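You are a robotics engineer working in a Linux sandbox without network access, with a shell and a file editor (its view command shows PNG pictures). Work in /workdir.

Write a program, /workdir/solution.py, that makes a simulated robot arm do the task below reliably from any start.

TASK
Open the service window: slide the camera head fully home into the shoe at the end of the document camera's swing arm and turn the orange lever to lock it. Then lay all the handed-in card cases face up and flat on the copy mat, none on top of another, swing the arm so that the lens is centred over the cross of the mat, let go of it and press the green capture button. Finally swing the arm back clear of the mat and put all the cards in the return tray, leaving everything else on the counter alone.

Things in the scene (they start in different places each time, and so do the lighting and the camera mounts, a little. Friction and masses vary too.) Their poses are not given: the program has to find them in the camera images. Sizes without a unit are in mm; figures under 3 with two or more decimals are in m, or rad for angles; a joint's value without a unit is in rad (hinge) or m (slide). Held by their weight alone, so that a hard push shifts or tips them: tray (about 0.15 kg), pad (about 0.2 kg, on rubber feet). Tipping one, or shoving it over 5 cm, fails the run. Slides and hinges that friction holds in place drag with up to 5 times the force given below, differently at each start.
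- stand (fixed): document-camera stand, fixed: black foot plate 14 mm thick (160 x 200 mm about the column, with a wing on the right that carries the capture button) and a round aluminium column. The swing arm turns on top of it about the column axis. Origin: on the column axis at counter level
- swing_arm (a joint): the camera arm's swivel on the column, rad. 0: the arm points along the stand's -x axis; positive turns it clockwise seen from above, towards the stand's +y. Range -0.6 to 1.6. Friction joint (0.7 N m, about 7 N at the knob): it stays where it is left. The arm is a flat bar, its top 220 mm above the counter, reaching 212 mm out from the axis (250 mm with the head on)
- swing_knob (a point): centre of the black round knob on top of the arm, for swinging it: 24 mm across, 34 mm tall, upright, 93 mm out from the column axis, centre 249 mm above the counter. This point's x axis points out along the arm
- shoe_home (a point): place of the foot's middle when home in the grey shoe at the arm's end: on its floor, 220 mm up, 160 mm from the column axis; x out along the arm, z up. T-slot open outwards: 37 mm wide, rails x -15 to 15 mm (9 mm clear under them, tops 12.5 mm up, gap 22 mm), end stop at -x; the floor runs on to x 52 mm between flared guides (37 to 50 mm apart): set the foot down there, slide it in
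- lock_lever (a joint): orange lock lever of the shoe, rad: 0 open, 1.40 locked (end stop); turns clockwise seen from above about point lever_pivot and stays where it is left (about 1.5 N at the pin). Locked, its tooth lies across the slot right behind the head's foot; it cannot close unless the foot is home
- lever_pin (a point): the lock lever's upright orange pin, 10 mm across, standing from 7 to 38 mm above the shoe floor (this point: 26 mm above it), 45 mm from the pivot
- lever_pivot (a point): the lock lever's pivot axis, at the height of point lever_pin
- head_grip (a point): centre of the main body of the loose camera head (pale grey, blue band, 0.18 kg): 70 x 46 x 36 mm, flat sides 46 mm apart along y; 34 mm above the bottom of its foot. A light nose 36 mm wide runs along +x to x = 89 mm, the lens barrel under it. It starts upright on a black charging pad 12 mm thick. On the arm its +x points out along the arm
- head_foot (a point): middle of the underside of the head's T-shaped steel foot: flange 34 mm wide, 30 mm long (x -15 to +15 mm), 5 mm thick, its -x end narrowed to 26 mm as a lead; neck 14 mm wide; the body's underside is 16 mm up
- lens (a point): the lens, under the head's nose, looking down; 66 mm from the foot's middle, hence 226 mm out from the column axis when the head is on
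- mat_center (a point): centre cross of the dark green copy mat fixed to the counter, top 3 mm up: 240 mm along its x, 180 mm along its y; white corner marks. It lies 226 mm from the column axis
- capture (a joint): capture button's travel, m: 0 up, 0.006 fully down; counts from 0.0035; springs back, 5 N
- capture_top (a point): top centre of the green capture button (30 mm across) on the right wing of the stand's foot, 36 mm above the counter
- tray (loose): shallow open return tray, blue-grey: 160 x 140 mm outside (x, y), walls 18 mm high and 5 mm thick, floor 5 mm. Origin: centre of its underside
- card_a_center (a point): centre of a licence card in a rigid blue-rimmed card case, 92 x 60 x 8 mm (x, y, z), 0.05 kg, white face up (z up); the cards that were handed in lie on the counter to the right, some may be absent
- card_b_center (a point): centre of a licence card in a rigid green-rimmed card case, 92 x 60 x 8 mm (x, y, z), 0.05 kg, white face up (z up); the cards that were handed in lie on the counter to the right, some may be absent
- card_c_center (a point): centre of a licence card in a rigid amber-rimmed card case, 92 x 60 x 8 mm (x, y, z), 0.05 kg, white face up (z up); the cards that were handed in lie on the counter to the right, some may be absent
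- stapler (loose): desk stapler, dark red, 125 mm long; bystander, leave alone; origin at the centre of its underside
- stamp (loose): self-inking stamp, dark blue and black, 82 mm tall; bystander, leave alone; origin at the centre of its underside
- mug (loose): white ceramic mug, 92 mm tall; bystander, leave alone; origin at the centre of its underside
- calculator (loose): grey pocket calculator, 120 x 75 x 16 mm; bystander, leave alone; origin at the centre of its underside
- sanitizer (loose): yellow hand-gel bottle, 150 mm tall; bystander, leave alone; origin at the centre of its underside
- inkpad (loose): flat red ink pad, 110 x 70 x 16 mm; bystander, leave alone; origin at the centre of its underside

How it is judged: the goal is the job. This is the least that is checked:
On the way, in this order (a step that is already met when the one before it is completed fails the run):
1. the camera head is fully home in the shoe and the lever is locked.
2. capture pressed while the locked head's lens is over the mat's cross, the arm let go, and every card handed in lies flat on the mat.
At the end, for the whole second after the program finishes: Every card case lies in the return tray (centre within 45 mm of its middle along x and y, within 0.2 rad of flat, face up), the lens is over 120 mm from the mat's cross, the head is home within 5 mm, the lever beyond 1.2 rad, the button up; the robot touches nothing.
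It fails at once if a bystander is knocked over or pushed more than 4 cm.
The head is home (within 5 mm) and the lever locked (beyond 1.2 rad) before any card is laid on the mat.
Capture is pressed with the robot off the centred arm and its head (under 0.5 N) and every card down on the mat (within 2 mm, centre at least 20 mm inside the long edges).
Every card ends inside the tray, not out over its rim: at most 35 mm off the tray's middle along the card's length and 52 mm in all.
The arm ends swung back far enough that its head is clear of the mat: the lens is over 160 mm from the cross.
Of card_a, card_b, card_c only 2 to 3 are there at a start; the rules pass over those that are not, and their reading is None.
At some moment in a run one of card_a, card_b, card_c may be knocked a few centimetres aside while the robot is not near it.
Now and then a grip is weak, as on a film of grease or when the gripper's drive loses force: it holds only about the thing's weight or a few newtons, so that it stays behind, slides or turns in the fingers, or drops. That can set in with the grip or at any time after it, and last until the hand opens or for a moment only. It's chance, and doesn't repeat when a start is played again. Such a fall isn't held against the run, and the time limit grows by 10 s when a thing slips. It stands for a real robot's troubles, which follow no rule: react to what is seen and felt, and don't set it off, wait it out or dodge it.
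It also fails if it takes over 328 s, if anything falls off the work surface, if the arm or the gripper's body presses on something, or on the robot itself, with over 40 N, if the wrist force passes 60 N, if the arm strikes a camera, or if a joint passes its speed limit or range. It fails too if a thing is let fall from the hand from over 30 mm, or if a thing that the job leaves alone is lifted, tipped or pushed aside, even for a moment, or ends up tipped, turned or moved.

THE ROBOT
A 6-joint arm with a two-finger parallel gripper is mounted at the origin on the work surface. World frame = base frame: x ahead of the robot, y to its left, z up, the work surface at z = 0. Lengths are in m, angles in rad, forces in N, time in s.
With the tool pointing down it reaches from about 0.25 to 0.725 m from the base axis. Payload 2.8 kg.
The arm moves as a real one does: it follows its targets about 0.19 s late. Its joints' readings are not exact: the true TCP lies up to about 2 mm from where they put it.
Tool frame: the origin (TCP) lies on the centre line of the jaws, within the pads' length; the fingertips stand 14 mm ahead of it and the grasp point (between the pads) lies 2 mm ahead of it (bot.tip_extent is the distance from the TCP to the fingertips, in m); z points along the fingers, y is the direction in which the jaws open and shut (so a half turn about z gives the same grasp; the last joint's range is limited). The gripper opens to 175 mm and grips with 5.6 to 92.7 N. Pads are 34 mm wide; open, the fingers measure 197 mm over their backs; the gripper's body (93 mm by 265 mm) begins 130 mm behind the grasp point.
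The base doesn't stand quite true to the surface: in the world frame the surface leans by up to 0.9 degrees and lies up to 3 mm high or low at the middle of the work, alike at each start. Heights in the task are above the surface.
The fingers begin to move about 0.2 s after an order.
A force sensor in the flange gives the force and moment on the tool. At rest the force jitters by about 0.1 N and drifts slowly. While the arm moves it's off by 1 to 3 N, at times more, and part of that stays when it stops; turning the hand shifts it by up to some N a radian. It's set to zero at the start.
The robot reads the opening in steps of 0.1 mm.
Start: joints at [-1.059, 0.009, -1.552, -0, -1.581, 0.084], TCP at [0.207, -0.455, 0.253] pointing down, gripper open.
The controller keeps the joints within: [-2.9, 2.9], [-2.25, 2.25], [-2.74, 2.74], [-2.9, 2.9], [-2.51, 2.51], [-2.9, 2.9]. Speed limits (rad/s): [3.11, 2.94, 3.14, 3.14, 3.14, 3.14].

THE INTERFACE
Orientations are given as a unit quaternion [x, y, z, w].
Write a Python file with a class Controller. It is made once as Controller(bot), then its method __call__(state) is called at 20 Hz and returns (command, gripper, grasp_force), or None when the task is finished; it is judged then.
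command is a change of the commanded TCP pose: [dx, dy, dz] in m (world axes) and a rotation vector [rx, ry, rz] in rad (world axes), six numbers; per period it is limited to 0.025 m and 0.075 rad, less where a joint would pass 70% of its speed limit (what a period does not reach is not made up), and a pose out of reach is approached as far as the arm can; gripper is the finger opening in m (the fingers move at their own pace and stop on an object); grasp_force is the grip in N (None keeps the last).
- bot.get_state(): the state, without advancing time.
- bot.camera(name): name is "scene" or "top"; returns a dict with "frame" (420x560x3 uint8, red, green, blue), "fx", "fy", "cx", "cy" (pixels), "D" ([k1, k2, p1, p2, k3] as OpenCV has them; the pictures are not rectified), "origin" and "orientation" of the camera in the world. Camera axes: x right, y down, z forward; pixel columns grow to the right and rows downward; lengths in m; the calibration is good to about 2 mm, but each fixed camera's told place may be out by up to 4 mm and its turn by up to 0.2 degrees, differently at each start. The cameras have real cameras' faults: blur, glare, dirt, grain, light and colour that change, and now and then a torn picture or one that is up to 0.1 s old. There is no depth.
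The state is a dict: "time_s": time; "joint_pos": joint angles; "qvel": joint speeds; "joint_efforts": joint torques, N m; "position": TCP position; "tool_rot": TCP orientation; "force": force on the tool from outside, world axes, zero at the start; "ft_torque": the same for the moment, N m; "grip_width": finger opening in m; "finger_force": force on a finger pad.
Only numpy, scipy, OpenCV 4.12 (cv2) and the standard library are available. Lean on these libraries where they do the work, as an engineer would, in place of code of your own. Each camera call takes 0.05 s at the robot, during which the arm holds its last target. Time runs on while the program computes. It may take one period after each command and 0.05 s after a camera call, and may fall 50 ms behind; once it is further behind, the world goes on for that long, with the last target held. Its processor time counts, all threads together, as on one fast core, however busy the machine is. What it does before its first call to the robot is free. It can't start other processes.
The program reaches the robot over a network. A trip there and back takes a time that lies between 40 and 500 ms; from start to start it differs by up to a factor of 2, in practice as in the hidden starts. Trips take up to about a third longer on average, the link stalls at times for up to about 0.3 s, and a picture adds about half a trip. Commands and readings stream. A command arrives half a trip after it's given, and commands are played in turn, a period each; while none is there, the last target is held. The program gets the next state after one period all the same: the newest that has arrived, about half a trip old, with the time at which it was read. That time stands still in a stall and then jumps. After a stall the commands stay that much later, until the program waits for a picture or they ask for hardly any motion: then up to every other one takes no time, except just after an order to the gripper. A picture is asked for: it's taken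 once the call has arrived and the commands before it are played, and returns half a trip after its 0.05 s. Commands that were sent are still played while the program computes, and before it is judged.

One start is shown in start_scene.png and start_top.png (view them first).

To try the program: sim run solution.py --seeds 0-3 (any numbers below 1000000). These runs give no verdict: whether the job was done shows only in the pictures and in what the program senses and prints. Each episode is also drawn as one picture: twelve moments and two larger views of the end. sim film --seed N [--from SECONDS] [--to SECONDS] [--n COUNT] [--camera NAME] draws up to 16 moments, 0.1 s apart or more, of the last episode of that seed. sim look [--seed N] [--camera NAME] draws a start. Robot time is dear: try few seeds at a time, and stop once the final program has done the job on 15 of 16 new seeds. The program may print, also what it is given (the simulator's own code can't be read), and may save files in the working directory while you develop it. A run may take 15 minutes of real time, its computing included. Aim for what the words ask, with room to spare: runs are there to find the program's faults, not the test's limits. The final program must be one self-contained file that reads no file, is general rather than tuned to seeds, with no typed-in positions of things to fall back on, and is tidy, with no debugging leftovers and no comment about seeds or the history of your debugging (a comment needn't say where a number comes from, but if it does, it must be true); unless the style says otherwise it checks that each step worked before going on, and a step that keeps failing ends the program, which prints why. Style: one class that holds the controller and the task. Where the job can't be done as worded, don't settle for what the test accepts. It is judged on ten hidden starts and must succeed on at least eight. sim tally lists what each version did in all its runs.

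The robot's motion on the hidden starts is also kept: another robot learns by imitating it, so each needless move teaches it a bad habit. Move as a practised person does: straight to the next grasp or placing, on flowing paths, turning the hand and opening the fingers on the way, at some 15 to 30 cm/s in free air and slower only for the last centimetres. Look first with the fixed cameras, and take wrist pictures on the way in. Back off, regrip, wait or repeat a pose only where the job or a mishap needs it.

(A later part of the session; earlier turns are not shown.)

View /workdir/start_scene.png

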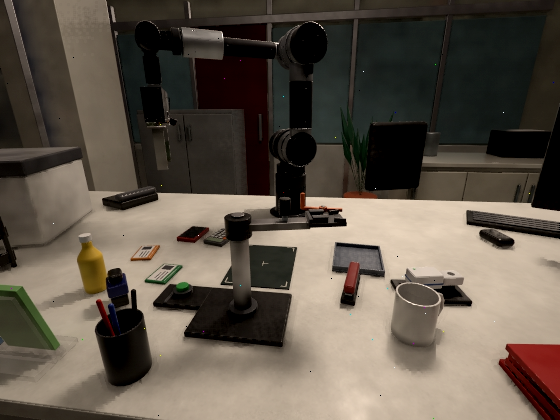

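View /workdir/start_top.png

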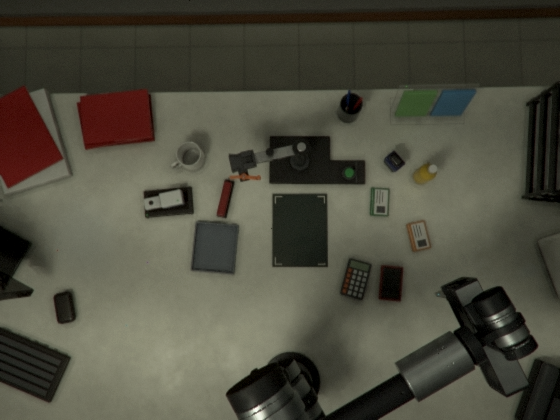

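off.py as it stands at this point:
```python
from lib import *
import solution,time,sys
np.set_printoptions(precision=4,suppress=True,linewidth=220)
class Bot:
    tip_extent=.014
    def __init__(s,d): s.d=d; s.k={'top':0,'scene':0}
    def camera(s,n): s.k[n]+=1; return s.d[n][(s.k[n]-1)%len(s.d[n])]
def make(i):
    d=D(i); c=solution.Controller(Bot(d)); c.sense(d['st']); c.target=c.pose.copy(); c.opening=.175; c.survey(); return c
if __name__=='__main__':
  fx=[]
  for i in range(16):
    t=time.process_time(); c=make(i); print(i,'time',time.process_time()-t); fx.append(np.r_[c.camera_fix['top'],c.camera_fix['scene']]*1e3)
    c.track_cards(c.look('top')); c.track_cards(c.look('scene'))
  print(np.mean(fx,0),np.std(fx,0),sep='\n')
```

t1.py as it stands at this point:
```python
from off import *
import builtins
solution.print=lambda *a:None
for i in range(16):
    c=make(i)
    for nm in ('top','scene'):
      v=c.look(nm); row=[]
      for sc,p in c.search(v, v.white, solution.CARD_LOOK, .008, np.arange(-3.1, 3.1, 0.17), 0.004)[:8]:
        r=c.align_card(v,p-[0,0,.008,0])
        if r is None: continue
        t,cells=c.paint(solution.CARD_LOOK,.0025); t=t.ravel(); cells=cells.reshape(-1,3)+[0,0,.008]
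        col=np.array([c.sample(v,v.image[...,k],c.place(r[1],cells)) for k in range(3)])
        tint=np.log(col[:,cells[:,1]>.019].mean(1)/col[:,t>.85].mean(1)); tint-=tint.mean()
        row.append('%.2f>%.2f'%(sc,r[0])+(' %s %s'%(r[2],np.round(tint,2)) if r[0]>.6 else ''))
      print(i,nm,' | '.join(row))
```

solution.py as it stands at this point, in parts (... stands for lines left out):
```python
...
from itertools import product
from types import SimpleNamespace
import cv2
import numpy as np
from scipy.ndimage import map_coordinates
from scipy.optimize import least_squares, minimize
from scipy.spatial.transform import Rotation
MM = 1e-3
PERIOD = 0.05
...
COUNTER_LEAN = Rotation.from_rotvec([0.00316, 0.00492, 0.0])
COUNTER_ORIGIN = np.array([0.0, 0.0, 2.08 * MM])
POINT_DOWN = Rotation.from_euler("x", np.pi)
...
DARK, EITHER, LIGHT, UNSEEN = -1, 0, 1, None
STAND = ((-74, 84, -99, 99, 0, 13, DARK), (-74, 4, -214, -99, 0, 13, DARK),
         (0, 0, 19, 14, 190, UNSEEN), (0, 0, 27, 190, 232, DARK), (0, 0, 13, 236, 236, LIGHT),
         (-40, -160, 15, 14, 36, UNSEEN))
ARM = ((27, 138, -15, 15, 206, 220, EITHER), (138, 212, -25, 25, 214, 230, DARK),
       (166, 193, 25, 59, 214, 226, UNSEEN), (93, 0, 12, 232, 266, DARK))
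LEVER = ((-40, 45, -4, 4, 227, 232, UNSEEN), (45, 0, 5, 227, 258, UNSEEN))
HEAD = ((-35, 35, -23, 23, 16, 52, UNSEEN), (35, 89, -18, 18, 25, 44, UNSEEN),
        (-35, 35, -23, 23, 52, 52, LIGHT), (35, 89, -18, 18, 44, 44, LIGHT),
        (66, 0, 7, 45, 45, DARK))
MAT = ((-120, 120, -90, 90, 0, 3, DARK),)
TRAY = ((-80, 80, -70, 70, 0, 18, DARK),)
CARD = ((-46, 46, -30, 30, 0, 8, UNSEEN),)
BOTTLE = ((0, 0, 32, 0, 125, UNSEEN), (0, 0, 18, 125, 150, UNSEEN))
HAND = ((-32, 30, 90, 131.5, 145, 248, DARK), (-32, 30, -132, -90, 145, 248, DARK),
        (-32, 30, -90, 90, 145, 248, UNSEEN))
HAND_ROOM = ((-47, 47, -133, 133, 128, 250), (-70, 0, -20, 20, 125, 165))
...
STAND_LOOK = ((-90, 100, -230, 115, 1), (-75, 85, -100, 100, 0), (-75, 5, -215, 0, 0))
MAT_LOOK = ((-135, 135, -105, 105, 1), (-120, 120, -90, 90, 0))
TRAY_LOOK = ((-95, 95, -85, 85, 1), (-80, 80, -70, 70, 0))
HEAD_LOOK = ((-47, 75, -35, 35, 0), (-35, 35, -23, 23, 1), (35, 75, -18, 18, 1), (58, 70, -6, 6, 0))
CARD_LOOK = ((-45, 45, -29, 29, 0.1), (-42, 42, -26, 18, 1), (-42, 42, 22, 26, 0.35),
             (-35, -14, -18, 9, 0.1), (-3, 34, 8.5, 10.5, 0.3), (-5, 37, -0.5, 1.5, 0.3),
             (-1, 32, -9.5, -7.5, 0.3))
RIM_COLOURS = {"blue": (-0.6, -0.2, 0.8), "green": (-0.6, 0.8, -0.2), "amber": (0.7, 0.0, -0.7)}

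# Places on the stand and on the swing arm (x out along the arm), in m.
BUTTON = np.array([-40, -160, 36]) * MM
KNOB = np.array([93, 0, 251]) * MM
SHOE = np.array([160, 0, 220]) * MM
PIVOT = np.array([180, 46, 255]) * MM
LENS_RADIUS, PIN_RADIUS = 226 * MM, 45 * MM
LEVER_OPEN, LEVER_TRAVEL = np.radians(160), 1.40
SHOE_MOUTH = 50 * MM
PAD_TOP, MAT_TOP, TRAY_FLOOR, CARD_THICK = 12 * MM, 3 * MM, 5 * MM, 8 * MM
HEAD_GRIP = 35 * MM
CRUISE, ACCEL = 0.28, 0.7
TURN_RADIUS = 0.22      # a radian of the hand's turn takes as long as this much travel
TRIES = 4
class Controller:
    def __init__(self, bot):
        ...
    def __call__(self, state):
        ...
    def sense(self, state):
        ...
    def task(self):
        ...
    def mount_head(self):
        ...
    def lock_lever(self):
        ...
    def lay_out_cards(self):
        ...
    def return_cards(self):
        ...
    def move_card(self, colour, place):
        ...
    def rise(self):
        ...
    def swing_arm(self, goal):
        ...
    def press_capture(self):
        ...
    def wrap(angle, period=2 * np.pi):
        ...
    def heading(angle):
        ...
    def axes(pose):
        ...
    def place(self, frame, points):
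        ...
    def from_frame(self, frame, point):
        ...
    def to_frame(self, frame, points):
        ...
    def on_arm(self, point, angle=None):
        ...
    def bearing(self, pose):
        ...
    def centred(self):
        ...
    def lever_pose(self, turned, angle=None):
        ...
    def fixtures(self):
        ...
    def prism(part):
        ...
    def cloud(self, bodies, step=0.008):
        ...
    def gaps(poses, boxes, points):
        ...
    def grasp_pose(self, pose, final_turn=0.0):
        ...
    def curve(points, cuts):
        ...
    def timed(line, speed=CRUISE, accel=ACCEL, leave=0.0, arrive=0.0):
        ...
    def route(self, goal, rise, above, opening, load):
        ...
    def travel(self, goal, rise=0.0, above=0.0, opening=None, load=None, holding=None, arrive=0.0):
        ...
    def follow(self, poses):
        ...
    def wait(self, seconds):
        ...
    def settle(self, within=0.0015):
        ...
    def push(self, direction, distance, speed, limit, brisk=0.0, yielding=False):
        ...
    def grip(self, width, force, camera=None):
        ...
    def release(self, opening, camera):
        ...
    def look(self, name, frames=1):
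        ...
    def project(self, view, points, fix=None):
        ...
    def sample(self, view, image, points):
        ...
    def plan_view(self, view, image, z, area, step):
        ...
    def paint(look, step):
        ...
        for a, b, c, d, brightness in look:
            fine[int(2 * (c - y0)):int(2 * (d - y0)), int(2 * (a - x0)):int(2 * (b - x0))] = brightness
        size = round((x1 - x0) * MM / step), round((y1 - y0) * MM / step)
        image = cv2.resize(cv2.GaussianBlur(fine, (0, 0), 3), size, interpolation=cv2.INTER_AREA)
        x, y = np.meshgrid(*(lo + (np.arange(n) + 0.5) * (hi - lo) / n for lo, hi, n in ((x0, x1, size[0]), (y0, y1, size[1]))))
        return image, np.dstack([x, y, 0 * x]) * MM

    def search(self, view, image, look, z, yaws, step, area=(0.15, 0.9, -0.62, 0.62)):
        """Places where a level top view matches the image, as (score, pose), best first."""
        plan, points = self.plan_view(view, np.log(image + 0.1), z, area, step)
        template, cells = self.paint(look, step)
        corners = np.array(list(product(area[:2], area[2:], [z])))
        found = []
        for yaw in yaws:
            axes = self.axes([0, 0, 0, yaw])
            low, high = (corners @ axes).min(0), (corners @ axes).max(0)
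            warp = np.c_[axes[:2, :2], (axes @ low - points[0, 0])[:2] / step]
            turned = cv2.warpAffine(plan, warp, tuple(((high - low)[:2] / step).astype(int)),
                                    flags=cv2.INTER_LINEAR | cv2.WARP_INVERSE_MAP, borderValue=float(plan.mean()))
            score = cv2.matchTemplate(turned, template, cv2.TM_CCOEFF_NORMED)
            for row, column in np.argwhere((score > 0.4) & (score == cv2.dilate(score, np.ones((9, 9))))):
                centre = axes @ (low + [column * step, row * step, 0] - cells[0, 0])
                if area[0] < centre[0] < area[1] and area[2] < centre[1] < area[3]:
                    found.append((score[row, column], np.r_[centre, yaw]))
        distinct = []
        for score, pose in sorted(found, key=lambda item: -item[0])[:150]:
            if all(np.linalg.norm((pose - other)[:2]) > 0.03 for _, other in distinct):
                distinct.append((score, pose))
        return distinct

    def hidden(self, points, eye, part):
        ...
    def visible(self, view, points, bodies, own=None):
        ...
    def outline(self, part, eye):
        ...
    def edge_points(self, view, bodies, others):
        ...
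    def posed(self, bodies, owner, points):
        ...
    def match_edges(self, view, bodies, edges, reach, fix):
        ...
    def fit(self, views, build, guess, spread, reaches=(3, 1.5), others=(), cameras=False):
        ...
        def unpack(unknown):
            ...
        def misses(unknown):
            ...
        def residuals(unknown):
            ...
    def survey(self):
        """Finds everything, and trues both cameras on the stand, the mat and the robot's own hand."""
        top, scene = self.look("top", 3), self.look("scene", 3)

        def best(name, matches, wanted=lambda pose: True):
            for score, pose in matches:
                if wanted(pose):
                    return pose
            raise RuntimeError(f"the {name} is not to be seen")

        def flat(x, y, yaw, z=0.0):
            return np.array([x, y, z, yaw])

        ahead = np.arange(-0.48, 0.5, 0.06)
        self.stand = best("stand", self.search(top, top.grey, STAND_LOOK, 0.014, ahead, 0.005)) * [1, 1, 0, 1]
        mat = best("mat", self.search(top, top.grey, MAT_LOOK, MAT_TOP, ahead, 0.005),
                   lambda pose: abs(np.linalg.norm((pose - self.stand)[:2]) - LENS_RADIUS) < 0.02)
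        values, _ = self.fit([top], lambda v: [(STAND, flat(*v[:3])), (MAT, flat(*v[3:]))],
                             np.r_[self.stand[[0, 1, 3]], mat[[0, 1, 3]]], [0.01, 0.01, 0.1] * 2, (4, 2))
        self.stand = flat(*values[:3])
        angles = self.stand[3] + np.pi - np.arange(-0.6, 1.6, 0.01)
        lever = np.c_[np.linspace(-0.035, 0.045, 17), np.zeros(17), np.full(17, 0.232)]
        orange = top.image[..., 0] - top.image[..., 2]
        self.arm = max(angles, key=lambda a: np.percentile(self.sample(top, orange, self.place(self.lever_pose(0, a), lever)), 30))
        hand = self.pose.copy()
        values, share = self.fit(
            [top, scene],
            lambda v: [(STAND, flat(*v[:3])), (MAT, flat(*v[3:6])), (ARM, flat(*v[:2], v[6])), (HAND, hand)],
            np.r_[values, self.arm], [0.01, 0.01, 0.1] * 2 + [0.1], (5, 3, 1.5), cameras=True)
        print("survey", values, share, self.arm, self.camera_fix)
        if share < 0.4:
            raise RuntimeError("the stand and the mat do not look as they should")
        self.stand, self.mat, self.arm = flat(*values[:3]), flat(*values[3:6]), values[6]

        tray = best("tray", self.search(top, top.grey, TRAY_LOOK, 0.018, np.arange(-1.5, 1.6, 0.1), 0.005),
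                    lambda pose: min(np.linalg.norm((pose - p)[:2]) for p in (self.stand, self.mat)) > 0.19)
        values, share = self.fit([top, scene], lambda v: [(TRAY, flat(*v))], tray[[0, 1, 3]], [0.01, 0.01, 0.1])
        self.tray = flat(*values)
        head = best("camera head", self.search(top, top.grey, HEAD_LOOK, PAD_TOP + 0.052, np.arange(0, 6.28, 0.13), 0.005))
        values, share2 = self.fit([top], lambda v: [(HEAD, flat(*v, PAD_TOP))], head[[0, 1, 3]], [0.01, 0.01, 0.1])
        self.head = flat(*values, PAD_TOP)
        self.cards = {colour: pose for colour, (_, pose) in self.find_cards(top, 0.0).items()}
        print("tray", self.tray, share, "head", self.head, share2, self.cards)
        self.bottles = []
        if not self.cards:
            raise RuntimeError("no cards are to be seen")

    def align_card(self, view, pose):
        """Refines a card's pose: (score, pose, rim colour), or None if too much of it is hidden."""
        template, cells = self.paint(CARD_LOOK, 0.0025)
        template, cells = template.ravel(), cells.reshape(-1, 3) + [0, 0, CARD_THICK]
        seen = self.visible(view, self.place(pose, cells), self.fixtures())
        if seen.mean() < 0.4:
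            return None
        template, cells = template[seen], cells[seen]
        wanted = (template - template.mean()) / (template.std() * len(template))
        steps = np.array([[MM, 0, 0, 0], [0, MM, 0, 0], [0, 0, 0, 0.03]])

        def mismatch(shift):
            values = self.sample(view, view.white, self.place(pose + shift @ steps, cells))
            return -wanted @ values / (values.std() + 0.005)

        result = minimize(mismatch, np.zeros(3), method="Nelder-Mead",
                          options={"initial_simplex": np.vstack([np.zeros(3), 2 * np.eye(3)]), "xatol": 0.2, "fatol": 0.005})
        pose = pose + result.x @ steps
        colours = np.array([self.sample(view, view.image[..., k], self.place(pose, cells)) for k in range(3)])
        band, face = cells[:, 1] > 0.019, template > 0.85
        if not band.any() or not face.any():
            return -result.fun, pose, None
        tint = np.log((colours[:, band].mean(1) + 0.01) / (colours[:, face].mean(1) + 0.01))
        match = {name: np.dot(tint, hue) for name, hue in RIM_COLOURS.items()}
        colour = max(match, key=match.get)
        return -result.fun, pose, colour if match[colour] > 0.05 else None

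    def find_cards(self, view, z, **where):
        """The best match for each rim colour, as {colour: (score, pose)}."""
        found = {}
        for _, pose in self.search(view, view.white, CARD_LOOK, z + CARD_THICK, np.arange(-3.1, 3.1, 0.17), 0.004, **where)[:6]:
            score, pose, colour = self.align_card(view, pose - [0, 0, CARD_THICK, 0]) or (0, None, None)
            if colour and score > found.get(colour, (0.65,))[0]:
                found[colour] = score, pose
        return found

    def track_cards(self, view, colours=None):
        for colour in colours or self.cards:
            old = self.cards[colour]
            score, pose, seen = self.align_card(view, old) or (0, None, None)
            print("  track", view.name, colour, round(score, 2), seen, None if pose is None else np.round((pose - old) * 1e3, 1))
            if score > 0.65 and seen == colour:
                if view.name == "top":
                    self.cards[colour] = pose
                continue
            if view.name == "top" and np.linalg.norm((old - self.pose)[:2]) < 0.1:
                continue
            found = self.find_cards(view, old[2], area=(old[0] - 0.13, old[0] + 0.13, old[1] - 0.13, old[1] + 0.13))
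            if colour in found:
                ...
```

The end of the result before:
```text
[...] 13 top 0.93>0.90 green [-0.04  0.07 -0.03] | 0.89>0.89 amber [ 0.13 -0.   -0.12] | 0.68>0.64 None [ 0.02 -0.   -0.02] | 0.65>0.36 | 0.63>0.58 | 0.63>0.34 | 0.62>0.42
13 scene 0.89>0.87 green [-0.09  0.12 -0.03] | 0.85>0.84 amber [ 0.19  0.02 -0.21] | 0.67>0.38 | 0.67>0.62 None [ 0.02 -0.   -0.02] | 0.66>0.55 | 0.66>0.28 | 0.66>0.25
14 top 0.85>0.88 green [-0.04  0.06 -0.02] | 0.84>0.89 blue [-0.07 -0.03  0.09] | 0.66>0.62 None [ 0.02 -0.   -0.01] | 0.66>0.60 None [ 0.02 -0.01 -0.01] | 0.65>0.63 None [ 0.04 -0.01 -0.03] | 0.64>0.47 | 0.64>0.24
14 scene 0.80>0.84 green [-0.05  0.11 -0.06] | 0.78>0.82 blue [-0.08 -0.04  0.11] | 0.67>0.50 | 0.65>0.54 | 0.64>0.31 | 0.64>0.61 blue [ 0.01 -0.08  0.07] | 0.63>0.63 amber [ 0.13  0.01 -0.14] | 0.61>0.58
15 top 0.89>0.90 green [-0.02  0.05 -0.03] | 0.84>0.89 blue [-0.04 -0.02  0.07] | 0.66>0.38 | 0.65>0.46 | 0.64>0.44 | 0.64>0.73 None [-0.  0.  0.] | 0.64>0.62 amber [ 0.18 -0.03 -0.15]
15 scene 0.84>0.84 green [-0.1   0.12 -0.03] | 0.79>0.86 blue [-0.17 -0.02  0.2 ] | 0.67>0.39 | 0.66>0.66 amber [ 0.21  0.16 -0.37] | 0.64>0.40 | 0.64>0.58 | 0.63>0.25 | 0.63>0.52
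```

```bash
cd /workdir; cat > t1.py <<'E'
from off import *
solution.print=lambda *a:None
S=solution
def hp(im,s): return im-cv2.GaussianBlur(im,(0,0),s,borderType=cv2.BORDER_REFLECT)
ims=[]
for i in range(16):
    c=make(i)
    if i in (11,8,4): ims.append(np.hstack([show(D(i)['top'][0]['frame'],None,(340,170,440,270),5,1),show(D(i)['scene'][0]['frame'],None,(100,200,200,300),5,1)]))
    for nm in ('top','scene'):
      v=c.look(nm); row=[]
      cand=[p for sc,p in c.search(v, v.white, solution.CARD_LOOK, .008, np.arange(-3.1, 3.1, 0.17), 0.004)[:10]]+[p+[0,0,.008,0] for p in c.cards.values()]
      for p in cand:
        r=c.align_card(v,p-[0,0,.008,0])
        if r is None: continue
        t,cells=c.paint(solution.CARD_LOOK,.0025); cells=cells+[0,0,.008]
        val=c.sample(v,v.white,c.place(r[1],cells))
        row.append('%.2f/%.2f/%.2f'%(r[0],*[np.corrcoef(hp(val,s).ravel(),hp(t,s).ravel())[0,1] for s in (4,2)]))
      print(i,nm[0],' '.join(row))
cv2.imwrite('pics/a.png',np.vstack(ims)[...,::-1])
E
OMP_NUM_THREADS=1 python3 t1.py
```

View /workdir/pics/a.png

```text
0 t 0.92/0.96/0.95 0.90/0.95/0.94 0.66/0.51/0.39 0.51/0.35/0.20 0.44/0.35/0.14 0.31/0.31/0.13 0.46/0.36/0.13 0.39/0.39/0.22 0.51/0.43/0.30 0.58/0.43/0.24 0.92/0.96/0.95 0.90/0.95/0.93
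0 s 0.90/0.89/0.84 0.89/0.87/0.82 0.62/0.50/0.23 0.54/0.37/0.17 0.61/0.49/0.36 0.58/0.40/0.23 0.53/0.46/0.36 0.60/0.39/0.22 0.49/0.36/0.13 0.61/0.47/0.33 0.90/0.89/0.84 0.89/0.87/0.82
1 t 0.92/0.97/0.94 0.90/0.94/0.91 0.91/0.96/0.93 0.64/0.51/0.43 0.62/0.44/0.26 0.38/0.37/0.12 0.42/0.37/0.16 0.34/0.33/0.13 0.37/0.35/0.24 0.47/0.26/0.12 0.90/0.94/0.91 0.92/0.97/0.94 0.91/0.96/0.93
1 s 0.87/0.87/0.82 0.89/0.90/0.85 0.82/0.81/0.73 0.60/0.49/0.23 0.62/0.49/0.36 0.51/0.43/0.27 0.61/0.48/0.37 0.52/0.48/0.33 0.50/0.34/0.15 0.54/0.48/0.40 0.89/0.90/0.85 0.87/0.87/0.82 0.82/0.80/0.72
2 t 0.91/0.96/0.93 0.88/0.93/0.90 0.90/0.96/0.94 0.42/0.38/0.21 0.63/0.50/0.37 0.51/0.40/0.23 0.27/0.18/0.07 0.55/0.44/0.28 0.58/0.46/0.30 0.91/0.96/0.93 0.88/0.93/0.90 0.90/0.96/0.94
2 s 0.86/0.85/0.77 0.82/0.79/0.71 0.84/0.84/0.77 0.50/0.48/0.32 0.55/0.48/0.39 0.32/0.40/0.27 0.54/0.48/0.39 0.20/0.42/0.28 0.57/0.31/0.05 0.86/0.85/0.77 0.82/0.79/0.71 0.84/0.84/0.77
3 t 0.91/0.95/0.93 0.92/0.97/0.95 0.91/0.96/0.94 0.63/0.50/0.35 0.50/0.42/0.30 0.36/0.16/0.06 0.40/0.39/0.26 0.59/0.38/0.16 0.51/0.41/0.27 0.34/0.26/0.10 0.91/0.95/0.93 0.92/0.97/0.95 0.91/0.96/0.94
3 s 0.89/0.89/0.82 0.88/0.86/0.80 0.86/0.84/0.79 0.27/0.46/0.31 0.28/0.50/0.38 0.55/0.48/0.40 0.62/0.41/0.23 0.29/0.42/0.22 0.59/0.37/0.26 0.55/0.48/0.38 0.86/0.84/0.79 0.88/0.86/0.80 0.89/0.89/0.82
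4 t 0.91/0.95/0.92 0.92/0.96/0.93 0.89/0.93/0.91 0.49/0.44/0.27 0.36/0.42/0.31 0.39/0.17/0.06 0.35/0.20/0.19 0.25/0.26/0.17 0.56/0.43/0.34 0.91/0.95/0.92 0.89/0.93/0.91
4 s 0.89/0.91/0.86 0.82/0.85/0.79 0.79/0.83/0.76 0.64/0.50/0.23 0.52/0.32/0.20 0.40/0.54/0.55 0.38/0.19/-0.00 0.61/0.42/0.29 0.54/0.43/0.26 0.89/0.91/0.86 0.79/0.83/0.76
5 t 0.92/0.95/0.92 0.90/0.94/0.91 0.66/0.50/0.38 0.42/0.38/0.15 0.61/0.48/0.35 0.47/0.40/0.21 0.36/0.24/0.20 0.45/0.36/0.21 0.49/0.45/0.30 0.46/0.33/0.13 0.92/0.95/0.92 0.90/0.94/0.91
5 s 0.89/0.88/0.83 0.85/0.85/0.79 0.63/0.49/0.23 0.55/0.49/0.40 0.60/0.45/0.33 0.64/0.35/0.28 0.50/0.40/0.22 0.47/0.37/0.20 0.55/0.19/0.04 0.89/0.88/0.83 0.85/0.85/0.79
6 t 0.92/0.96/0.94 0.90/0.94/0.90 0.89/0.95/0.92 0.64/0.45/0.27 0.62/0.43/0.26 0.39/0.29/0.14 0.62/0.42/0.24 0.57/0.40/0.43 0.40/0.28/0.19 0.92/0.96/0.94 0.90/0.94/0.91 0.89/0.95/0.92
6 s 0.82/0.87/0.84 0.83/0.85/0.78 0.81/0.80/0.71 0.53/0.33/0.24 0.65/0.49/0.29 0.51/0.38/0.24 0.41/0.20/0.11 0.81/0.80/0.71 0.83/0.85/0.79 0.82/0.87/0.84
7 t 0.91/0.96/0.94 0.90/0.96/0.95 0.51/0.46/0.37 0.64/0.44/0.25 0.50/0.46/0.34 0.60/0.38/0.24 0.36/0.27/0.07 0.59/0.38/0.22 0.47/0.30/0.15 0.91/0.96/0.94 0.90/0.96/0.95
7 s 0.87/0.88/0.82 0.86/0.84/0.77 0.64/0.45/0.31 0.50/0.49/0.34 0.55/0.47/0.37 0.21/0.41/0.26 0.38/0.44/0.34 0.50/0.32/0.21 0.50/0.42/0.27 0.58/0.42/0.25 0.87/0.88/0.82 0.86/0.84/0.77
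8 t 0.90/0.95/0.92 0.86/0.94/0.92 0.61/0.45/0.32 0.52/0.39/0.19 0.62/0.46/0.36 0.42/0.31/0.11 0.43/0.38/0.20 0.47/0.36/0.16 0.90/0.95/0.92 0.86/0.94/0.92
8 s 0.77/0.76/0.67 0.70/0.69/0.59 0.63/0.52/0.43 0.57/0.45/0.38 0.44/0.36/0.23 0.51/0.33/0.20 0.42/0.36/0.16 0.39/0.40/0.20 0.52/0.44/0.32 0.60/0.44/0.33 0.70/0.69/0.59 0.77/0.76/0.67
9 t 0.91/0.94/0.91 0.92/0.96/0.94 0.65/0.50/0.37 0.60/0.37/0.14 0.46/0.43/0.25 0.47/0.48/0.40 0.43/0.43/0.28 0.49/0.37/0.19 0.48/0.42/0.28 0.50/0.36/0.14 0.91/0.94/0.91 0.92/0.96/0.94
9 s 0.86/0.86/0.81 0.89/0.89/0.85 0.63/0.50/0.23 0.63/0.51/0.39 0.53/0.48/0.40 0.24/0.35/0.17 0.41/0.27/0.07 0.64/0.49/0.34 0.47/0.42/0.26 0.32/0.39/0.25 0.86/0.86/0.81 0.89/0.89/0.85
10 t 0.92/0.96/0.94 0.91/0.95/0.93 0.91/0.95/0.93 0.34/0.36/0.13 0.39/0.38/0.21 0.49/0.39/0.18 0.42/0.38/0.16 0.63/0.45/0.28 0.46/0.35/0.25 0.92/0.96/0.94 0.91/0.95/0.93 0.91/0.95/0.93
10 s 0.90/0.90/0.84 0.87/0.87/0.82 0.86/0.86/0.79 0.56/0.46/0.28 0.49/0.34/0.19 0.64/0.52/0.41 0.61/0.50/0.25 0.54/0.48/0.39 0.62/0.48/0.28 0.86/0.86/0.79 0.90/0.90/0.84 0.87/0.87/0.82
11 t 0.87/0.95/0.93 0.62/0.47/0.38 0.63/0.51/0.38 0.59/0.52/0.41 0.42/0.41/0.28 0.45/0.33/0.16 0.35/0.27/0.07 0.34/0.20/0.09 0.70/0.94/0.92 0.87/0.95/0.93 0.70/0.94/0.92
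11 s 0.84/0.86/0.79 0.41/0.36/0.21 0.66/0.79/0.72 0.44/0.49/0.38 0.55/0.19/0.17 0.41/0.30/0.16 0.30/0.28/0.12 0.42/0.28/0.09 0.54/0.48/0.38 0.84/0.86/0.79 0.66/0.79/0.72
12 t 0.91/0.95/0.93 0.90/0.95/0.93 0.89/0.94/0.91 0.68/0.60/0.49 0.62/0.44/0.28 0.58/0.43/0.23 0.45/0.36/0.16 0.45/0.44/0.27 0.43/0.32/0.12 0.91/0.95/0.93 0.90/0.95/0.93 0.89/0.94/0.92
12 s 0.81/0.80/0.71 0.79/0.78/0.70 0.76/0.73/0.62 0.59/0.40/0.22 0.57/0.27/0.21 0.62/0.46/0.33 0.55/0.37/0.20 0.57/0.43/0.32 0.56/0.47/0.38 0.53/0.46/0.37 0.81/0.80/0.71 0.79/0.78/0.71 0.76/0.73/0.62
13 t 0.90/0.96/0.93 0.89/0.94/0.91 0.64/0.48/0.33 0.36/0.43/0.33 0.58/0.38/0.22 0.34/0.29/0.15 0.42/0.30/0.13 0.45/0.33/0.10 0.38/0.26/0.26 0.90/0.96/0.93 0.89/0.94/0.91
13 s 0.87/0.87/0.81 0.84/0.82/0.76 0.38/0.45/0.31 0.62/0.46/0.18 0.55/0.48/0.39 0.28/0.42/0.23 0.25/0.37/0.21 0.62/0.34/0.24 0.36/0.49/0.36 0.87/0.87/0.81 0.84/0.82/0.76
14 t 0.88/0.96/0.94 0.89/0.94/0.92 0.62/0.48/0.33 0.60/0.46/0.37 0.63/0.43/0.25 0.47/0.42/0.28 0.24/0.09/0.11 0.38/0.02/0.05 0.61/0.56/0.55 0.88/0.96/0.94 0.89/0.94/0.92
14 s 0.84/0.84/0.77 0.82/0.80/0.74 0.50/0.40/0.24 0.54/0.48/0.33 0.31/0.30/0.11 0.61/0.46/0.27 0.63/0.45/0.32 0.58/0.44/0.32 0.60/0.45/0.35 0.53/0.38/0.18 0.84/0.84/0.77 0.82/0.80/0.74
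15 t 0.90/0.96/0.93 0.89/0.95/0.93 0.38/0.37/0.19 0.46/0.37/0.18 0.44/0.27/0.05 0.73/0.45/0.54 0.62/0.42/0.24 0.62/0.51/0.41 0.57/0.50/0.42 0.90/0.96/0.93 0.89/0.95/0.93
15 s 0.84/0.82/0.73 0.86/0.84/0.78 0.39/0.42/0.22 0.66/0.50/0.35 0.40/0.37/0.19 0.58/0.53/0.46 0.25/0.18/0.06 0.52/0.30/0.20 0.33/0.44/0.24 0.53/0.46/0.35 0.84/0.82/0.74 0.86/0.85/0.78
```

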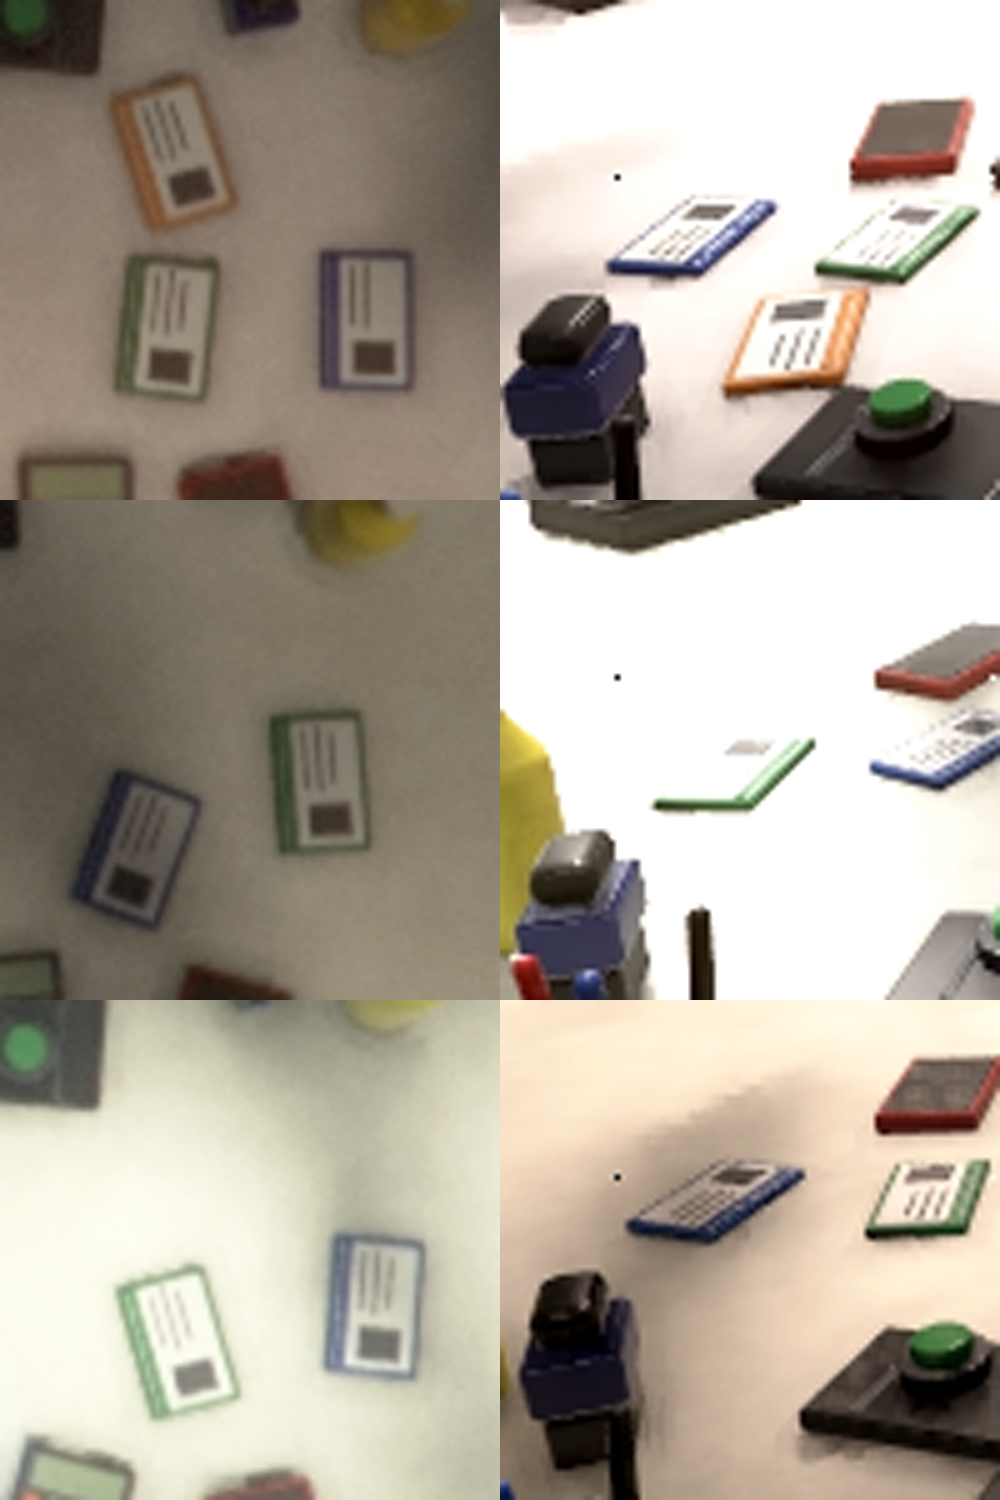

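```bash
cd /workdir; python3 - <<'E'
s=open('solution.py').read()
a=s.index("    def align_card(")
s=s[:a]+'''    def align_card(self, view, pose):
        """Refines a card's pose on the detail of its print: (score, pose). Score 0 if it is hidden."""
        template, cells = self.paint(CARD_LOOK, 0.0025)
        cells = cells + [0, 0, CARD_THICK]
        seen = self.visible(view, self.place(pose, cells.reshape(-1, 3)), self.fixtures()).reshape(template.shape)
        if seen.mean() < 0.45:
            return 0.0, pose
        cover = cv2.GaussianBlur(seen.astype(np.float32), (0, 0), 4) + 1e-6

        def detail(patch):
            patch = (patch - cv2.GaussianBlur(patch * seen, (0, 0), 4) / cover)[seen]
            return (patch - patch.mean()) / (patch.std() + 0.002)

        wanted = detail(template)
        steps = np.array([[MM, 0, 0, 0], [0, MM, 0, 0], [0, 0, 0, 0.03]])
        result = minimize(
            lambda shift: -np.mean(wanted * detail(self.sample(view, view.white, self.place(pose + shift @ steps, cells)))),
            np.zeros(3), method="Nelder-Mead",
            options={"initial_simplex": np.vstack([np.zeros(3), 2 * np.eye(3)]), "xatol": 0.3, "fatol": 0.01})
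        return -result.fun, pose + result.x @ steps

    def find_cards(self, view, z, **where):
        """Poses of the cards that lie at about the level z, best match first."""
        matches = self.search(view, view.white, CARD_LOOK, z + CARD_THICK, np.arange(-3.1, 3.1, 0.17), 0.004, detail=0.012, **where)
        aligned = [self.align_card(view, pose - [0, 0, CARD_THICK, 0]) for _, pose in matches[:5]]
        return [pose for score, pose in aligned if score > CARD_MATCH[view.name]]

    def track_cards(self, view, which=None):
        for colour in which or self.cards:
            old = self.cards[colour]
            score, pose = self.align_card(view, old)
            print("  track", view.name, colour, round(score, 2), np.round((pose - old) * 1e3, 1))
            if score > CARD_MATCH[view.name]:
                if view.name == "top":
                    self.cards[colour] = pose
                continue
            if view.name == "top" and np.linalg.norm((old - self.pose)[:2]) < 0.1:
                continue
            for pose in self.find_cards(view, old[2], area=(old[0] - 0.13, old[0] + 0.13, old[1] - 0.13, old[1] + 0.13)):
                if all(np.linalg.norm((pose - p)[:2]) > 0.03 for c, p in self.cards.items() if c != colour):
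                    print("  moved", colour, np.round((pose - old) * 1e3, 1))
                    self.cards[colour] = pose
                    break
'''
s=s.replace('''RIM_COLOURS = {"blue": (-0.6, -0.2, 0.8), "green": (-0.6, 0.8, -0.2), "amber": (0.7, 0.0, -0.7)}''','CARD_MATCH = {"top": 0.72, "scene": 0.6}')
s=s.replace('{colour: pose for colour, (_, pose) in self.find_cards(top, 0.0).items()}','dict(enumerate(self.find_cards(top, 0.0), 1))')
s=s.replace("step, area=(0.15, 0.9, -0.62, 0.62)):","step, area=(0.15, 0.9, -0.62, 0.62), detail=None):")
s=s.replace("""        corners = np.array(list(product(area""","""        if detail:
            plan, template = (image - cv2.GaussianBlur(image, (0, 0), detail / step) for image in (plan, template))
        corners = np.array(list(product(area""")
s=s.replace("""lambda pose: min(np.linalg.norm((pose - p)[:2]) for p in (self.stand, self.mat)) > 0.19)
        values, share = self.fit([top, scene], lambda v: [(TRAY, flat(*v))], tray[[0, 1, 3]], [0.01, 0.01, 0.1])
""","""lambda pose: np.hypot(*pose[:2]) < REACH
                    and min(np.linalg.norm((pose - p)[:2]) for p in (self.stand, self.mat)) > 0.19)
        values, share = max((self.fit([top, scene], lambda v: [(TRAY, flat(*v))], tray[[0, 1, 3]] + [0, 0, turn], [0.01, 0.01, 0.1])
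                             for turn in (0, np.pi / 2)), key=lambda fitted: fitted[1])
""").replace("TRIES = 4","TRIES = 4\nREACH = 0.725")
open('solution.py','w').write(s)
E
cat > run.sh <<'E'
#!/bin/bash
cat solution.py devtail.py > dev.py
sim run dev.py --seeds $1
E
chmod +x run.sh; OMP_NUM_THREADS=1 python3 off.py | grep -v "track top\|survey"|cut -c1-330; ./run.sh 1
```

```text
tray [0.4231 0.2691 0.     0.0325] 0.5952380952380952 head [0.5958 0.3633 0.012  1.6595] 0.9014084507042254 {1: array([ 0.5878, -0.2961,  0.    ,  0.301 ]), 2: array([ 0.4533, -0.2887,  0.    ,  0.3357])}
0 time 0.791998636
  track scene 1 0.87 [-0.1 -0.7  0.  -1.5]
  track scene 2 0.85 [-0.5 -0.3  0.   2.9]
tray [0.4222 0.2478 0.     0.099 ] 0.7698412698412699 head [0.5729 0.388  0.012  1.3407] 0.7746478873239436 {1: array([ 0.4382, -0.2863,  0.    ,  0.3205]), 2: array([ 0.5812, -0.2848,  0.    ,  0.092 ]), 3: array([ 0.5179, -0.4126,  0.    , -0.232 ])}
1 time 0.8624506139999999
  track scene 1 0.84 [-0.5 -0.5  0.  -6.2]
  track scene 2 0.87 [ 0.8 -0.6  0.   4.2]
  track scene 3 0.77 [ 0.  -0.8  0.   5.2]
tray [0.4241 0.2413 0.     0.1546] 0.7063492063492064 head [0.5908 0.3862 0.012  1.6706] 0.8169014084507042 {1: array([ 0.4544, -0.2975,  0.    ,  0.3349]), 2: array([ 0.4819, -0.4186,  0.    , -0.0775]), 3: array([ 0.586 , -0.2951,  0.    , -0.3411])}
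2 time 0.8595325919999999
  track scene 1 0.82 [0.2 0.3 0.  3.4]
  track scene 2 0.76 [0.2 0.5 0.  8.5]
  track scene 3 0.81 [0.1 0.1 0.  5.3]
tray [0.4182 0.266  0.     2.9428] 0.38095238095238093 head [0.5703 0.3669 0.012  1.4484] 0.9154929577464789 {1: array([ 0.4595, -0.2911,  0.    ,  0.1134]), 2: array([ 0.5   , -0.4173,  0.    ,  0.2746]), 3: array([ 0.5779, -0.2866,  0.    , -0.3286])}
3 time 0.756879761
  track scene 1 0.81 [-1.3 -1.2  0.   3.3]
  track scene 2 0.84 [-0.8 -1.3  0.   1.8]
  track scene 3 0.86 [-0.4 -1.2  0.  -0.5]
tray [0.4349 0.2466 0.     0.0827] 0.9087301587301587 head [0.5772 0.3955 0.012  1.6034] 0.8028169014084507 {1: array([ 0.5738, -0.2863,  0.    ,  0.3114]), 2: array([ 0.458 , -0.2823,  0.    , -0.109 ]), 3: array([ 0.4651, -0.4128,  0.    ,  0.0036])}
4 time 0.8835340929999997
  track scene 1 0.88 [-0.5 -2.1  0.   7.9]
  track scene 2 0.81 [-2.  -2.3  0.   5.6]
  track scene 3 0.8 [-0.8 -3.5  0.   2. ]
tray [0.4239 0.2649 0.     0.0197] 0.8134920634920635 head [0.5943 0.3892 0.012  1.4785] 0.7887323943661971 {1: array([ 0.5857, -0.2928,  0.    ,  0.1242]), 2: array([ 0.4513, -0.4071,  0.    ,  0.2634])}
5 time 0.8908169900000003
  track scene 1 0.86 [ 0.2 -2.2  0.   7. ]
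  track scene 2 0.83 [-1.3 -3.1  0.  -1.9]
tray [0.4171 0.2742 0.     0.0544] 0.8809523809523809 head [0.5737 0.3497 0.012  1.1069] 0.9436619718309859 {1: array([ 0.4818, -0.4105,  0.    , -0.2521]), 2: array([ 0.577 , -0.2956,  0.    ,  0.1869]), 3: array([ 0.4342, -0.2937,  0.    , -0.0528])}
6 time 0.770427851
  track scene 1 0.77 [ 0.1 -1.3  0.  10.5]
  track scene 2 0.85 [ 0.9 -1.1  0.   0.8]
  track scene 3 0.81 [ 0.5 -1.   0.  11.3]
tray [ 0.4263  0.2654  0.     -0.1013] 0.7380952380952381 head [0.5839 0.3577 0.012  1.4973] 0.6619718309859155 {1: array([ 0.5754, -0.2864,  0.    , -0.3232]), 2: array([ 0.4863, -0.4129,  0.    ,  0.0904])}
7 time 0.8976463780000001
  track scene 1 0.82 [-0.9 -1.4  0.  -5. ]
  track scene 2 0.85 [-1.9 -1.8  0.  -0.4]
tray [0.4275 0.2647 0.     0.1623] 0.8888888888888888 head [0.5794 0.3455 0.012  1.2742] 0.971830985915493 {1: array([ 0.4822, -0.4111,  0.    ,  0.0817]), 2: array([ 0.435 , -0.29  ,  0.    , -0.3362])}
8 time 0.9282441059999993
  track scene 1 0.65 [-1.3 -1.3  0.   8.7]
  track scene 2 0.72 [ 0.  -0.2  0.  10.6]
tray [ 0.4294  0.2499  0.     -0.0959] 0.6984126984126984 head [0.5815 0.3766 0.012  1.1583] 0.8309859154929577 {1: array([ 0.4535, -0.274 ,  0.    , -0.0191]), 2: array([ 0.5872, -0.281 ,  0.    ,  0.2958])}
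9 time 0.8973269320000004
  track scene 1 0.83 [-0.8 -0.6  0.   6.3]
  track scene 2 0.87 [-0.4 -0.6  0.   2.9]
tray [ 0.4329  0.2445  0.     -0.1013] 0.7777777777777778 head [0.5928 0.3934 0.012  1.5258] 0.8732394366197183 {1: array([ 0.4978, -0.4223,  0.    ,  0.0146]), 2: array([ 0.4562, -0.2898,  0.    , -0.1171]), 3: array([ 0.5699, -0.2905,  0.    ,  0.2579])}
10 time 0.789206815
  track scene 1 0.84 [ 0.1 -1.7  0.   1.2]
  track scene 2 0.83 [-0.3 -1.1  0.   0.9]
  track scene 3 0.87 [ 0.3 -1.3  0.   2.8]
tray [0.4216 0.2736 0.     0.1988] 0.8849206349206349 head [0.5902 0.3557 0.012  1.6938] 0.9154929577464789 {1: array([ 0.4348, -0.2847,  0.    ,  0.2592]), 2: array([ 0.4583, -0.4146,  0.    , -0.1063])}
11 time 0.8077490150000006
  track scene 1 0.83 [-1.2 -1.3  0.   3. ]
  track scene 2 0.76 [-1.1 -1.1  0.   5.4]
tray [ 0.4169  0.2442  0.     -0.0807] 0.6547619047619048 head [0.5934 0.3968 0.012  1.3055] 0.9014084507042254 {1: array([ 0.4514, -0.2962,  0.    ,  0.134 ]), 2: array([ 0.5842, -0.2833,  0.    , -0.2171]), 3: array([ 0.5165, -0.4235,  0.    , -0.2647])}
12 time 0.9064936680000013
  track scene 1 0.75 [-0.6 -1.4  0.   6.9]
  track scene 2 0.76 [-0.  -1.5  0.  -6.6]
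  track scene 3 0.69 [-0.3 -1.3  0.  25.7]
tray [ 0.4149  0.2726  0.     -0.0955] 0.8531746031746031 head [0.5989 0.3596 0.012  1.2644] 0.7887323943661971 {1: array([ 0.4546, -0.2737,  0.    ,  0.3243]), 2: array([ 0.4592, -0.4218,  0.    ,  0.1592])}
13 time 0.7942153400000009
  track scene 1 0.84 [0.3 0.1 0.  0.2]
  track scene 2 0.8 [-0.   0.5  0.   6.8]
tray [ 0.4237  0.281   0.     -0.004 ] 0.8452380952380952 head [0.5841 0.3867 0.012  1.5911] 0.8591549295774648 {1: array([ 0.561 , -0.294 ,  0.    , -0.2303]), 2: array([ 0.4524, -0.4004,  0.    ,  0.1247])}
14 time 0.8585760059999998
  track scene 1 0.81 [-0.3 -0.3  0.  -0.9]
  track scene 2 0.77 [0.6 0.6 0.  0.4]
tray [ 0.4123  0.2634  0.     -0.0658] 0.8134920634920635 head [0.6036 0.3926 0.012  1.5557] 0.9154929577464789 {1: array([ 0.5057, -0.4203,  0.    , -0.1759]), 2: array([ 0.5829, -0.2891,  0.    ,  0.1855])}
15 time 0.8186940759999999
  track scene 1 0.79 [-0.1 -0.2  0.  -1.7]
  track scene 2 0.82 [-0.1 -0.8  0.  -1.3]
[ 0.9094 -0.1085 -0.5839 -0.0556  0.4899  1.1562  1.9554  0.6284  0.6313  0.4377 -0.6123 -0.0312]
[1.2235 0.9588 0.4678 1.147  1.2316 0.7396 1.0879 1.1619 1.3229 0.7991 1.0684 0.9421]
seed 1: stopped at 64.07 s: the force at the wrist passed 60 N (64.07 s, 0.92 s of it while the program computed)
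  peaks (forces smoothed over 0.04 s; joint_speed as a share of its limit): {'wrist_N': 60.35, 'joint_speed': 0.38}
  printed:
    0.00 survey [ 0.7    0.007  0.091  0.475 -0.007  0.063  1.951] 0.8716157205240175 1.9627940013415204 {'top': array([ 0.003, -0.002, -0.   , -0.002, -0.002,  0.001]), 'scene': array([ 0.001,  0.003,  0.001,  0.001,  0.   , -0.001])}
    0.00 tray [0.422 0.248 0.    0.099] 0.7857142857142857 head [0.573 0.388 0.012 1.341] 0.7746478873239436 {1: array([ 0.438, -0.286,  0.   ,  0.32 ]), 2: array([ 0.581, -0.285,  0.   ,  0.09 ]), 3: array([ 0.518, -0.413,  0.   , -0.231])}
    0.00 route 0.01 [[0.206, -0.454, 0.252, -1.143], [0.26, -0.022, 0.185, -1.472], [0.573, 0.388, 0.117, -1.801]]
    6.03 route -0.003 [[0.573, 0.388, 0.315, -1.801], [0.481, 0.238, 0.306, -1.495], [0.622, 0.202, 0.297, -1.19]]
    9.77 floor True [ 0.122 -0.307 -2.217 -0.03 ]
    13.17 home True [-4.704 -0.064 35.814]
    13.21   track scene 1 0.84 [-0.6 -0.6  0.   2.1]
    13.21   track scene 2 0.86 [ 0.9 -0.7  0.  -0.7]
    13.21   track scene 3 0.76 [ 0.2 -0.9  0.  -3.5]
    13.47 route -0.003 [[0.642, 0.151, 0.302, -1.19], [0.49, 0.105, 0.302, -1.715], [0.592, 0.112, 0.302, -2.239]]
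    18.63 lever 1.7430269544123222 [194.911  94.419 256.148] [13.428 -7.154 -5.977]
    18.68   track top 1 0.93 [0. 0. 0. 0.]
    18.68   track top 2 0.9 [0. 0. 0. 0.]
    18.68   track top 3 0.92 [ 0.3 -0.1  0.  -8.4]
    18.68 route -0.003 [[0.542, 0.151, 0.302, -2.239], [0.361, -0.05, 0.308, -2.531], [0.438, -0.286, 0.315, -2.822]]
    21.46   track scene 1 0.84 [-0.6 -0.6  0.   3.6]
    22.23   track top 1 0.14 [  13.     3.2    0.  -433. ]
    22.23   track top 2 0.58 [-0.5 -0.3  0.  -2.2]
    22.23   track top 3 0.3 [ -1.3  -2.3   0.  104. ]
    22.65 route 0.0425 [[0.438, -0.286, 0.061, -2.822], [0.424, -0.125, 0.064, -1.379], [0.41, 0.036, 0.067, 0.063]]
    26.30   track top 1 0.03 [-8.5 -0.5  0.  -7. ]
    26.30   track top 2 0.9 [ 0.2 -0.   0.  -2. ]
    26.30   track top 3 0.92 [-0.2  0.1  0.   5.4]
    26.57 route 0.0615 [[0.41, 0.036, 0.067, 0.063], [0.464, -0.188, 0.074, -0.085], [0.518, -0.413, 0.081, -0.234]]
    28.92   track scene 3 0.74 [ 0.3 -1.   0.   2.4]
    29.79   track top 1 0.94 [-0.4 -1.   0.   7.2]
    29.79   track top 2 0.86 [ -0.1   0.4   0.  -16.3]
    29.79   track top 3 0.16 [ -1.5 -24.3   0.  219.4]
    30.21 route 0.1077 [[0.518, -0.413, 0.061, -0.234], [0.467, -0.235, 0.064, -0.085], [0.416, -0.058, 0.067, 0.063]]
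    32.66   track top 1 0.3 [  -9.3    6.     0.  -127.6]
    32.66   track top 2 0.9 [ 0.1 -0.4  0.  17.8]
    32.66   track top 3 0.32 [  2.    4.3   0.  125.2]
    32.92 route 0.0595 [[0.416, -0.058, 0.067, 0.063], [0.498, -0.171, 0.074, 0.077], [0.581, -0.285, 0.081, 0.09]]
    34.57   track scene 2 0.85 [ 0.4 -0.6  0.  -2.6]
    35.34   track top 1 0.94 [ 0.   0.1  0.  -7.9]
    35.34   track top 2 0.18 [ -4.    5.6   0.  -11.6]
    35.34   track top 3 0.94 [ 0.5 -0.4  0.  -8.1]
    35.76 route 0.0393 [[0.581, -0.285, 0.061, 0.09], [0.551, -0.16, 0.064, 0.077], [0.52, -0.034, 0.067, 0.063]]
    37.76   track top 1 0.28 [  5.3 -11.8   0.   35.4]
    37.76   track top 2 0.28 [  1.6  19.    0.  -72.4]
    37.76   track top 3 0.91 [-0.1 -0.5  0.   2.4]
    38.02 route -0.003 [[0.52, -0.034, 0.315, 0.063], [0.463, 0.023, 0.312, -0.564], [0.665, 0.093, 0.31, -1.19]]
    41.42   track top 1 0.94 [0. 0. 0. 0.]
    41.42   track top 2 0.93 [ 0.1 -0.6  0.  -6.1]
    41.42   track top 3 0.94 [-0.   0.3  0.   0.3]
    41.91 knob [3.002 0.105 0.02 ] [ 0.183 -2.72   1.086]
    44.21 swung 0.09168081745657741 -0.03441070655000278 [ 2.39  11.03   0.737]
    44.38   track top 1 0.46 [ 6.6 18.9  0.  55.9]
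    44.38   track top 2 0.0 [0. 0. 0. 0.]
    44.38   track top 3 0.21 [   4.1    4.7    0.  -134.7]
    44.64 route -0.003 [[0.608, 0.004, 0.31, 0.063], [0.512, -0.06, 0.312, -0.49], [0.675, -0.156, 0.315, -1.043]]
    47.79   track top 1 0.94 [  -1.4    6.4    0.  -108. ]
    47.79   track top 2 0.0 [0. 0. 0. 0.]
    47.79   track top 3 0.22 [   9.5    1.9    0.  -231.7]
    47.79   moved 3 [-29.9  40.1  -0.  -83.9]
    48.79 button [-0.338 -0.053  4.01 ] [    0.216    -0.275    -3.947 -1134.644]
    48.79 route -0.003 [[0.675, -0.156, 0.315, -1.043], [0.512, -0.06, 0.312, -0.507], [0.607, 0.004, 0.31, 0.028]]
    51.79   track top 1 0.48 [  6.5  12.1   0.  152.5]
    51.79   track top 2 0.0 [0. 0. 0. 0.]
    51.79   track top 3 0.7 [ -0.   -0.9   0.  -20.7]
    52.20 knob [-0.031 -2.099  1.902] [-0.207  0.208  1.031]
    54.45 swung 0.09323863205733428 0.009586601786128579 [-7.302 -5.025  0.378]
    54.61   track top 1 0.94 [-0.1 -0.1  0.  -6.4]
    54.61   track top 2 0.93 [0. 0. 0. 0.]
    54.61   track top 3 0.93 [ 0.1  0.1  0.  -6.4]
    54.88 route -0.003 [[0.664, 0.094, 0.298, -1.19], [0.462, 0.023, 0.306, -0.567], [0.52, -0.035, 0.315, 0.057]]
    57.83   track scene 2 0.0 [0. 0. 0. 0.]
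    58.59   track top 1 0.13 [  16.1   -4.7    0.  -245.1]
    58.59   track top 2 0.18 [  1.2  -7.9   0.  285.4]
    58.59   track top 3 0.17 [  5.9  -3.5   0.  -82.8]
    59.00 route 0.0014 [[0.52, -0.035, 0.064, 0.057], [0.393, 0.089, 0.066, 0.078], [0.422, 0.248, 0.069, 0.099]]
    61.46   track top 1 0.94 [0. 0. 0. 0.]
    61.46   track top 2 0.38 [   1.7  -14.1    0.  -529.7]
    61.46   track top 3 0.93 [0. 0. 0. 0.]
    61.73 route 0.0522 [[0.422, 0.248, 0.069, 0.099], [0.415, 0.145, 0.076, 0.024], [0.408, 0.041, 0.084, -0.052]]
    63.12   track scene 1 0.84 [-0.3  0.2  0.   3.6]
    63.89   track top 1 0.07 [ -7.9   3.2   0.  136.8]
    63.89   track top 2 0.93 [ 0.1 -0.2  0.  -2.6]
    63.89   track top 3 0.67 [ 0.6  0.1  0.  18. ]
seed 1 drawn, picture: /workdir/pics/film_20_1.png
1 run
```

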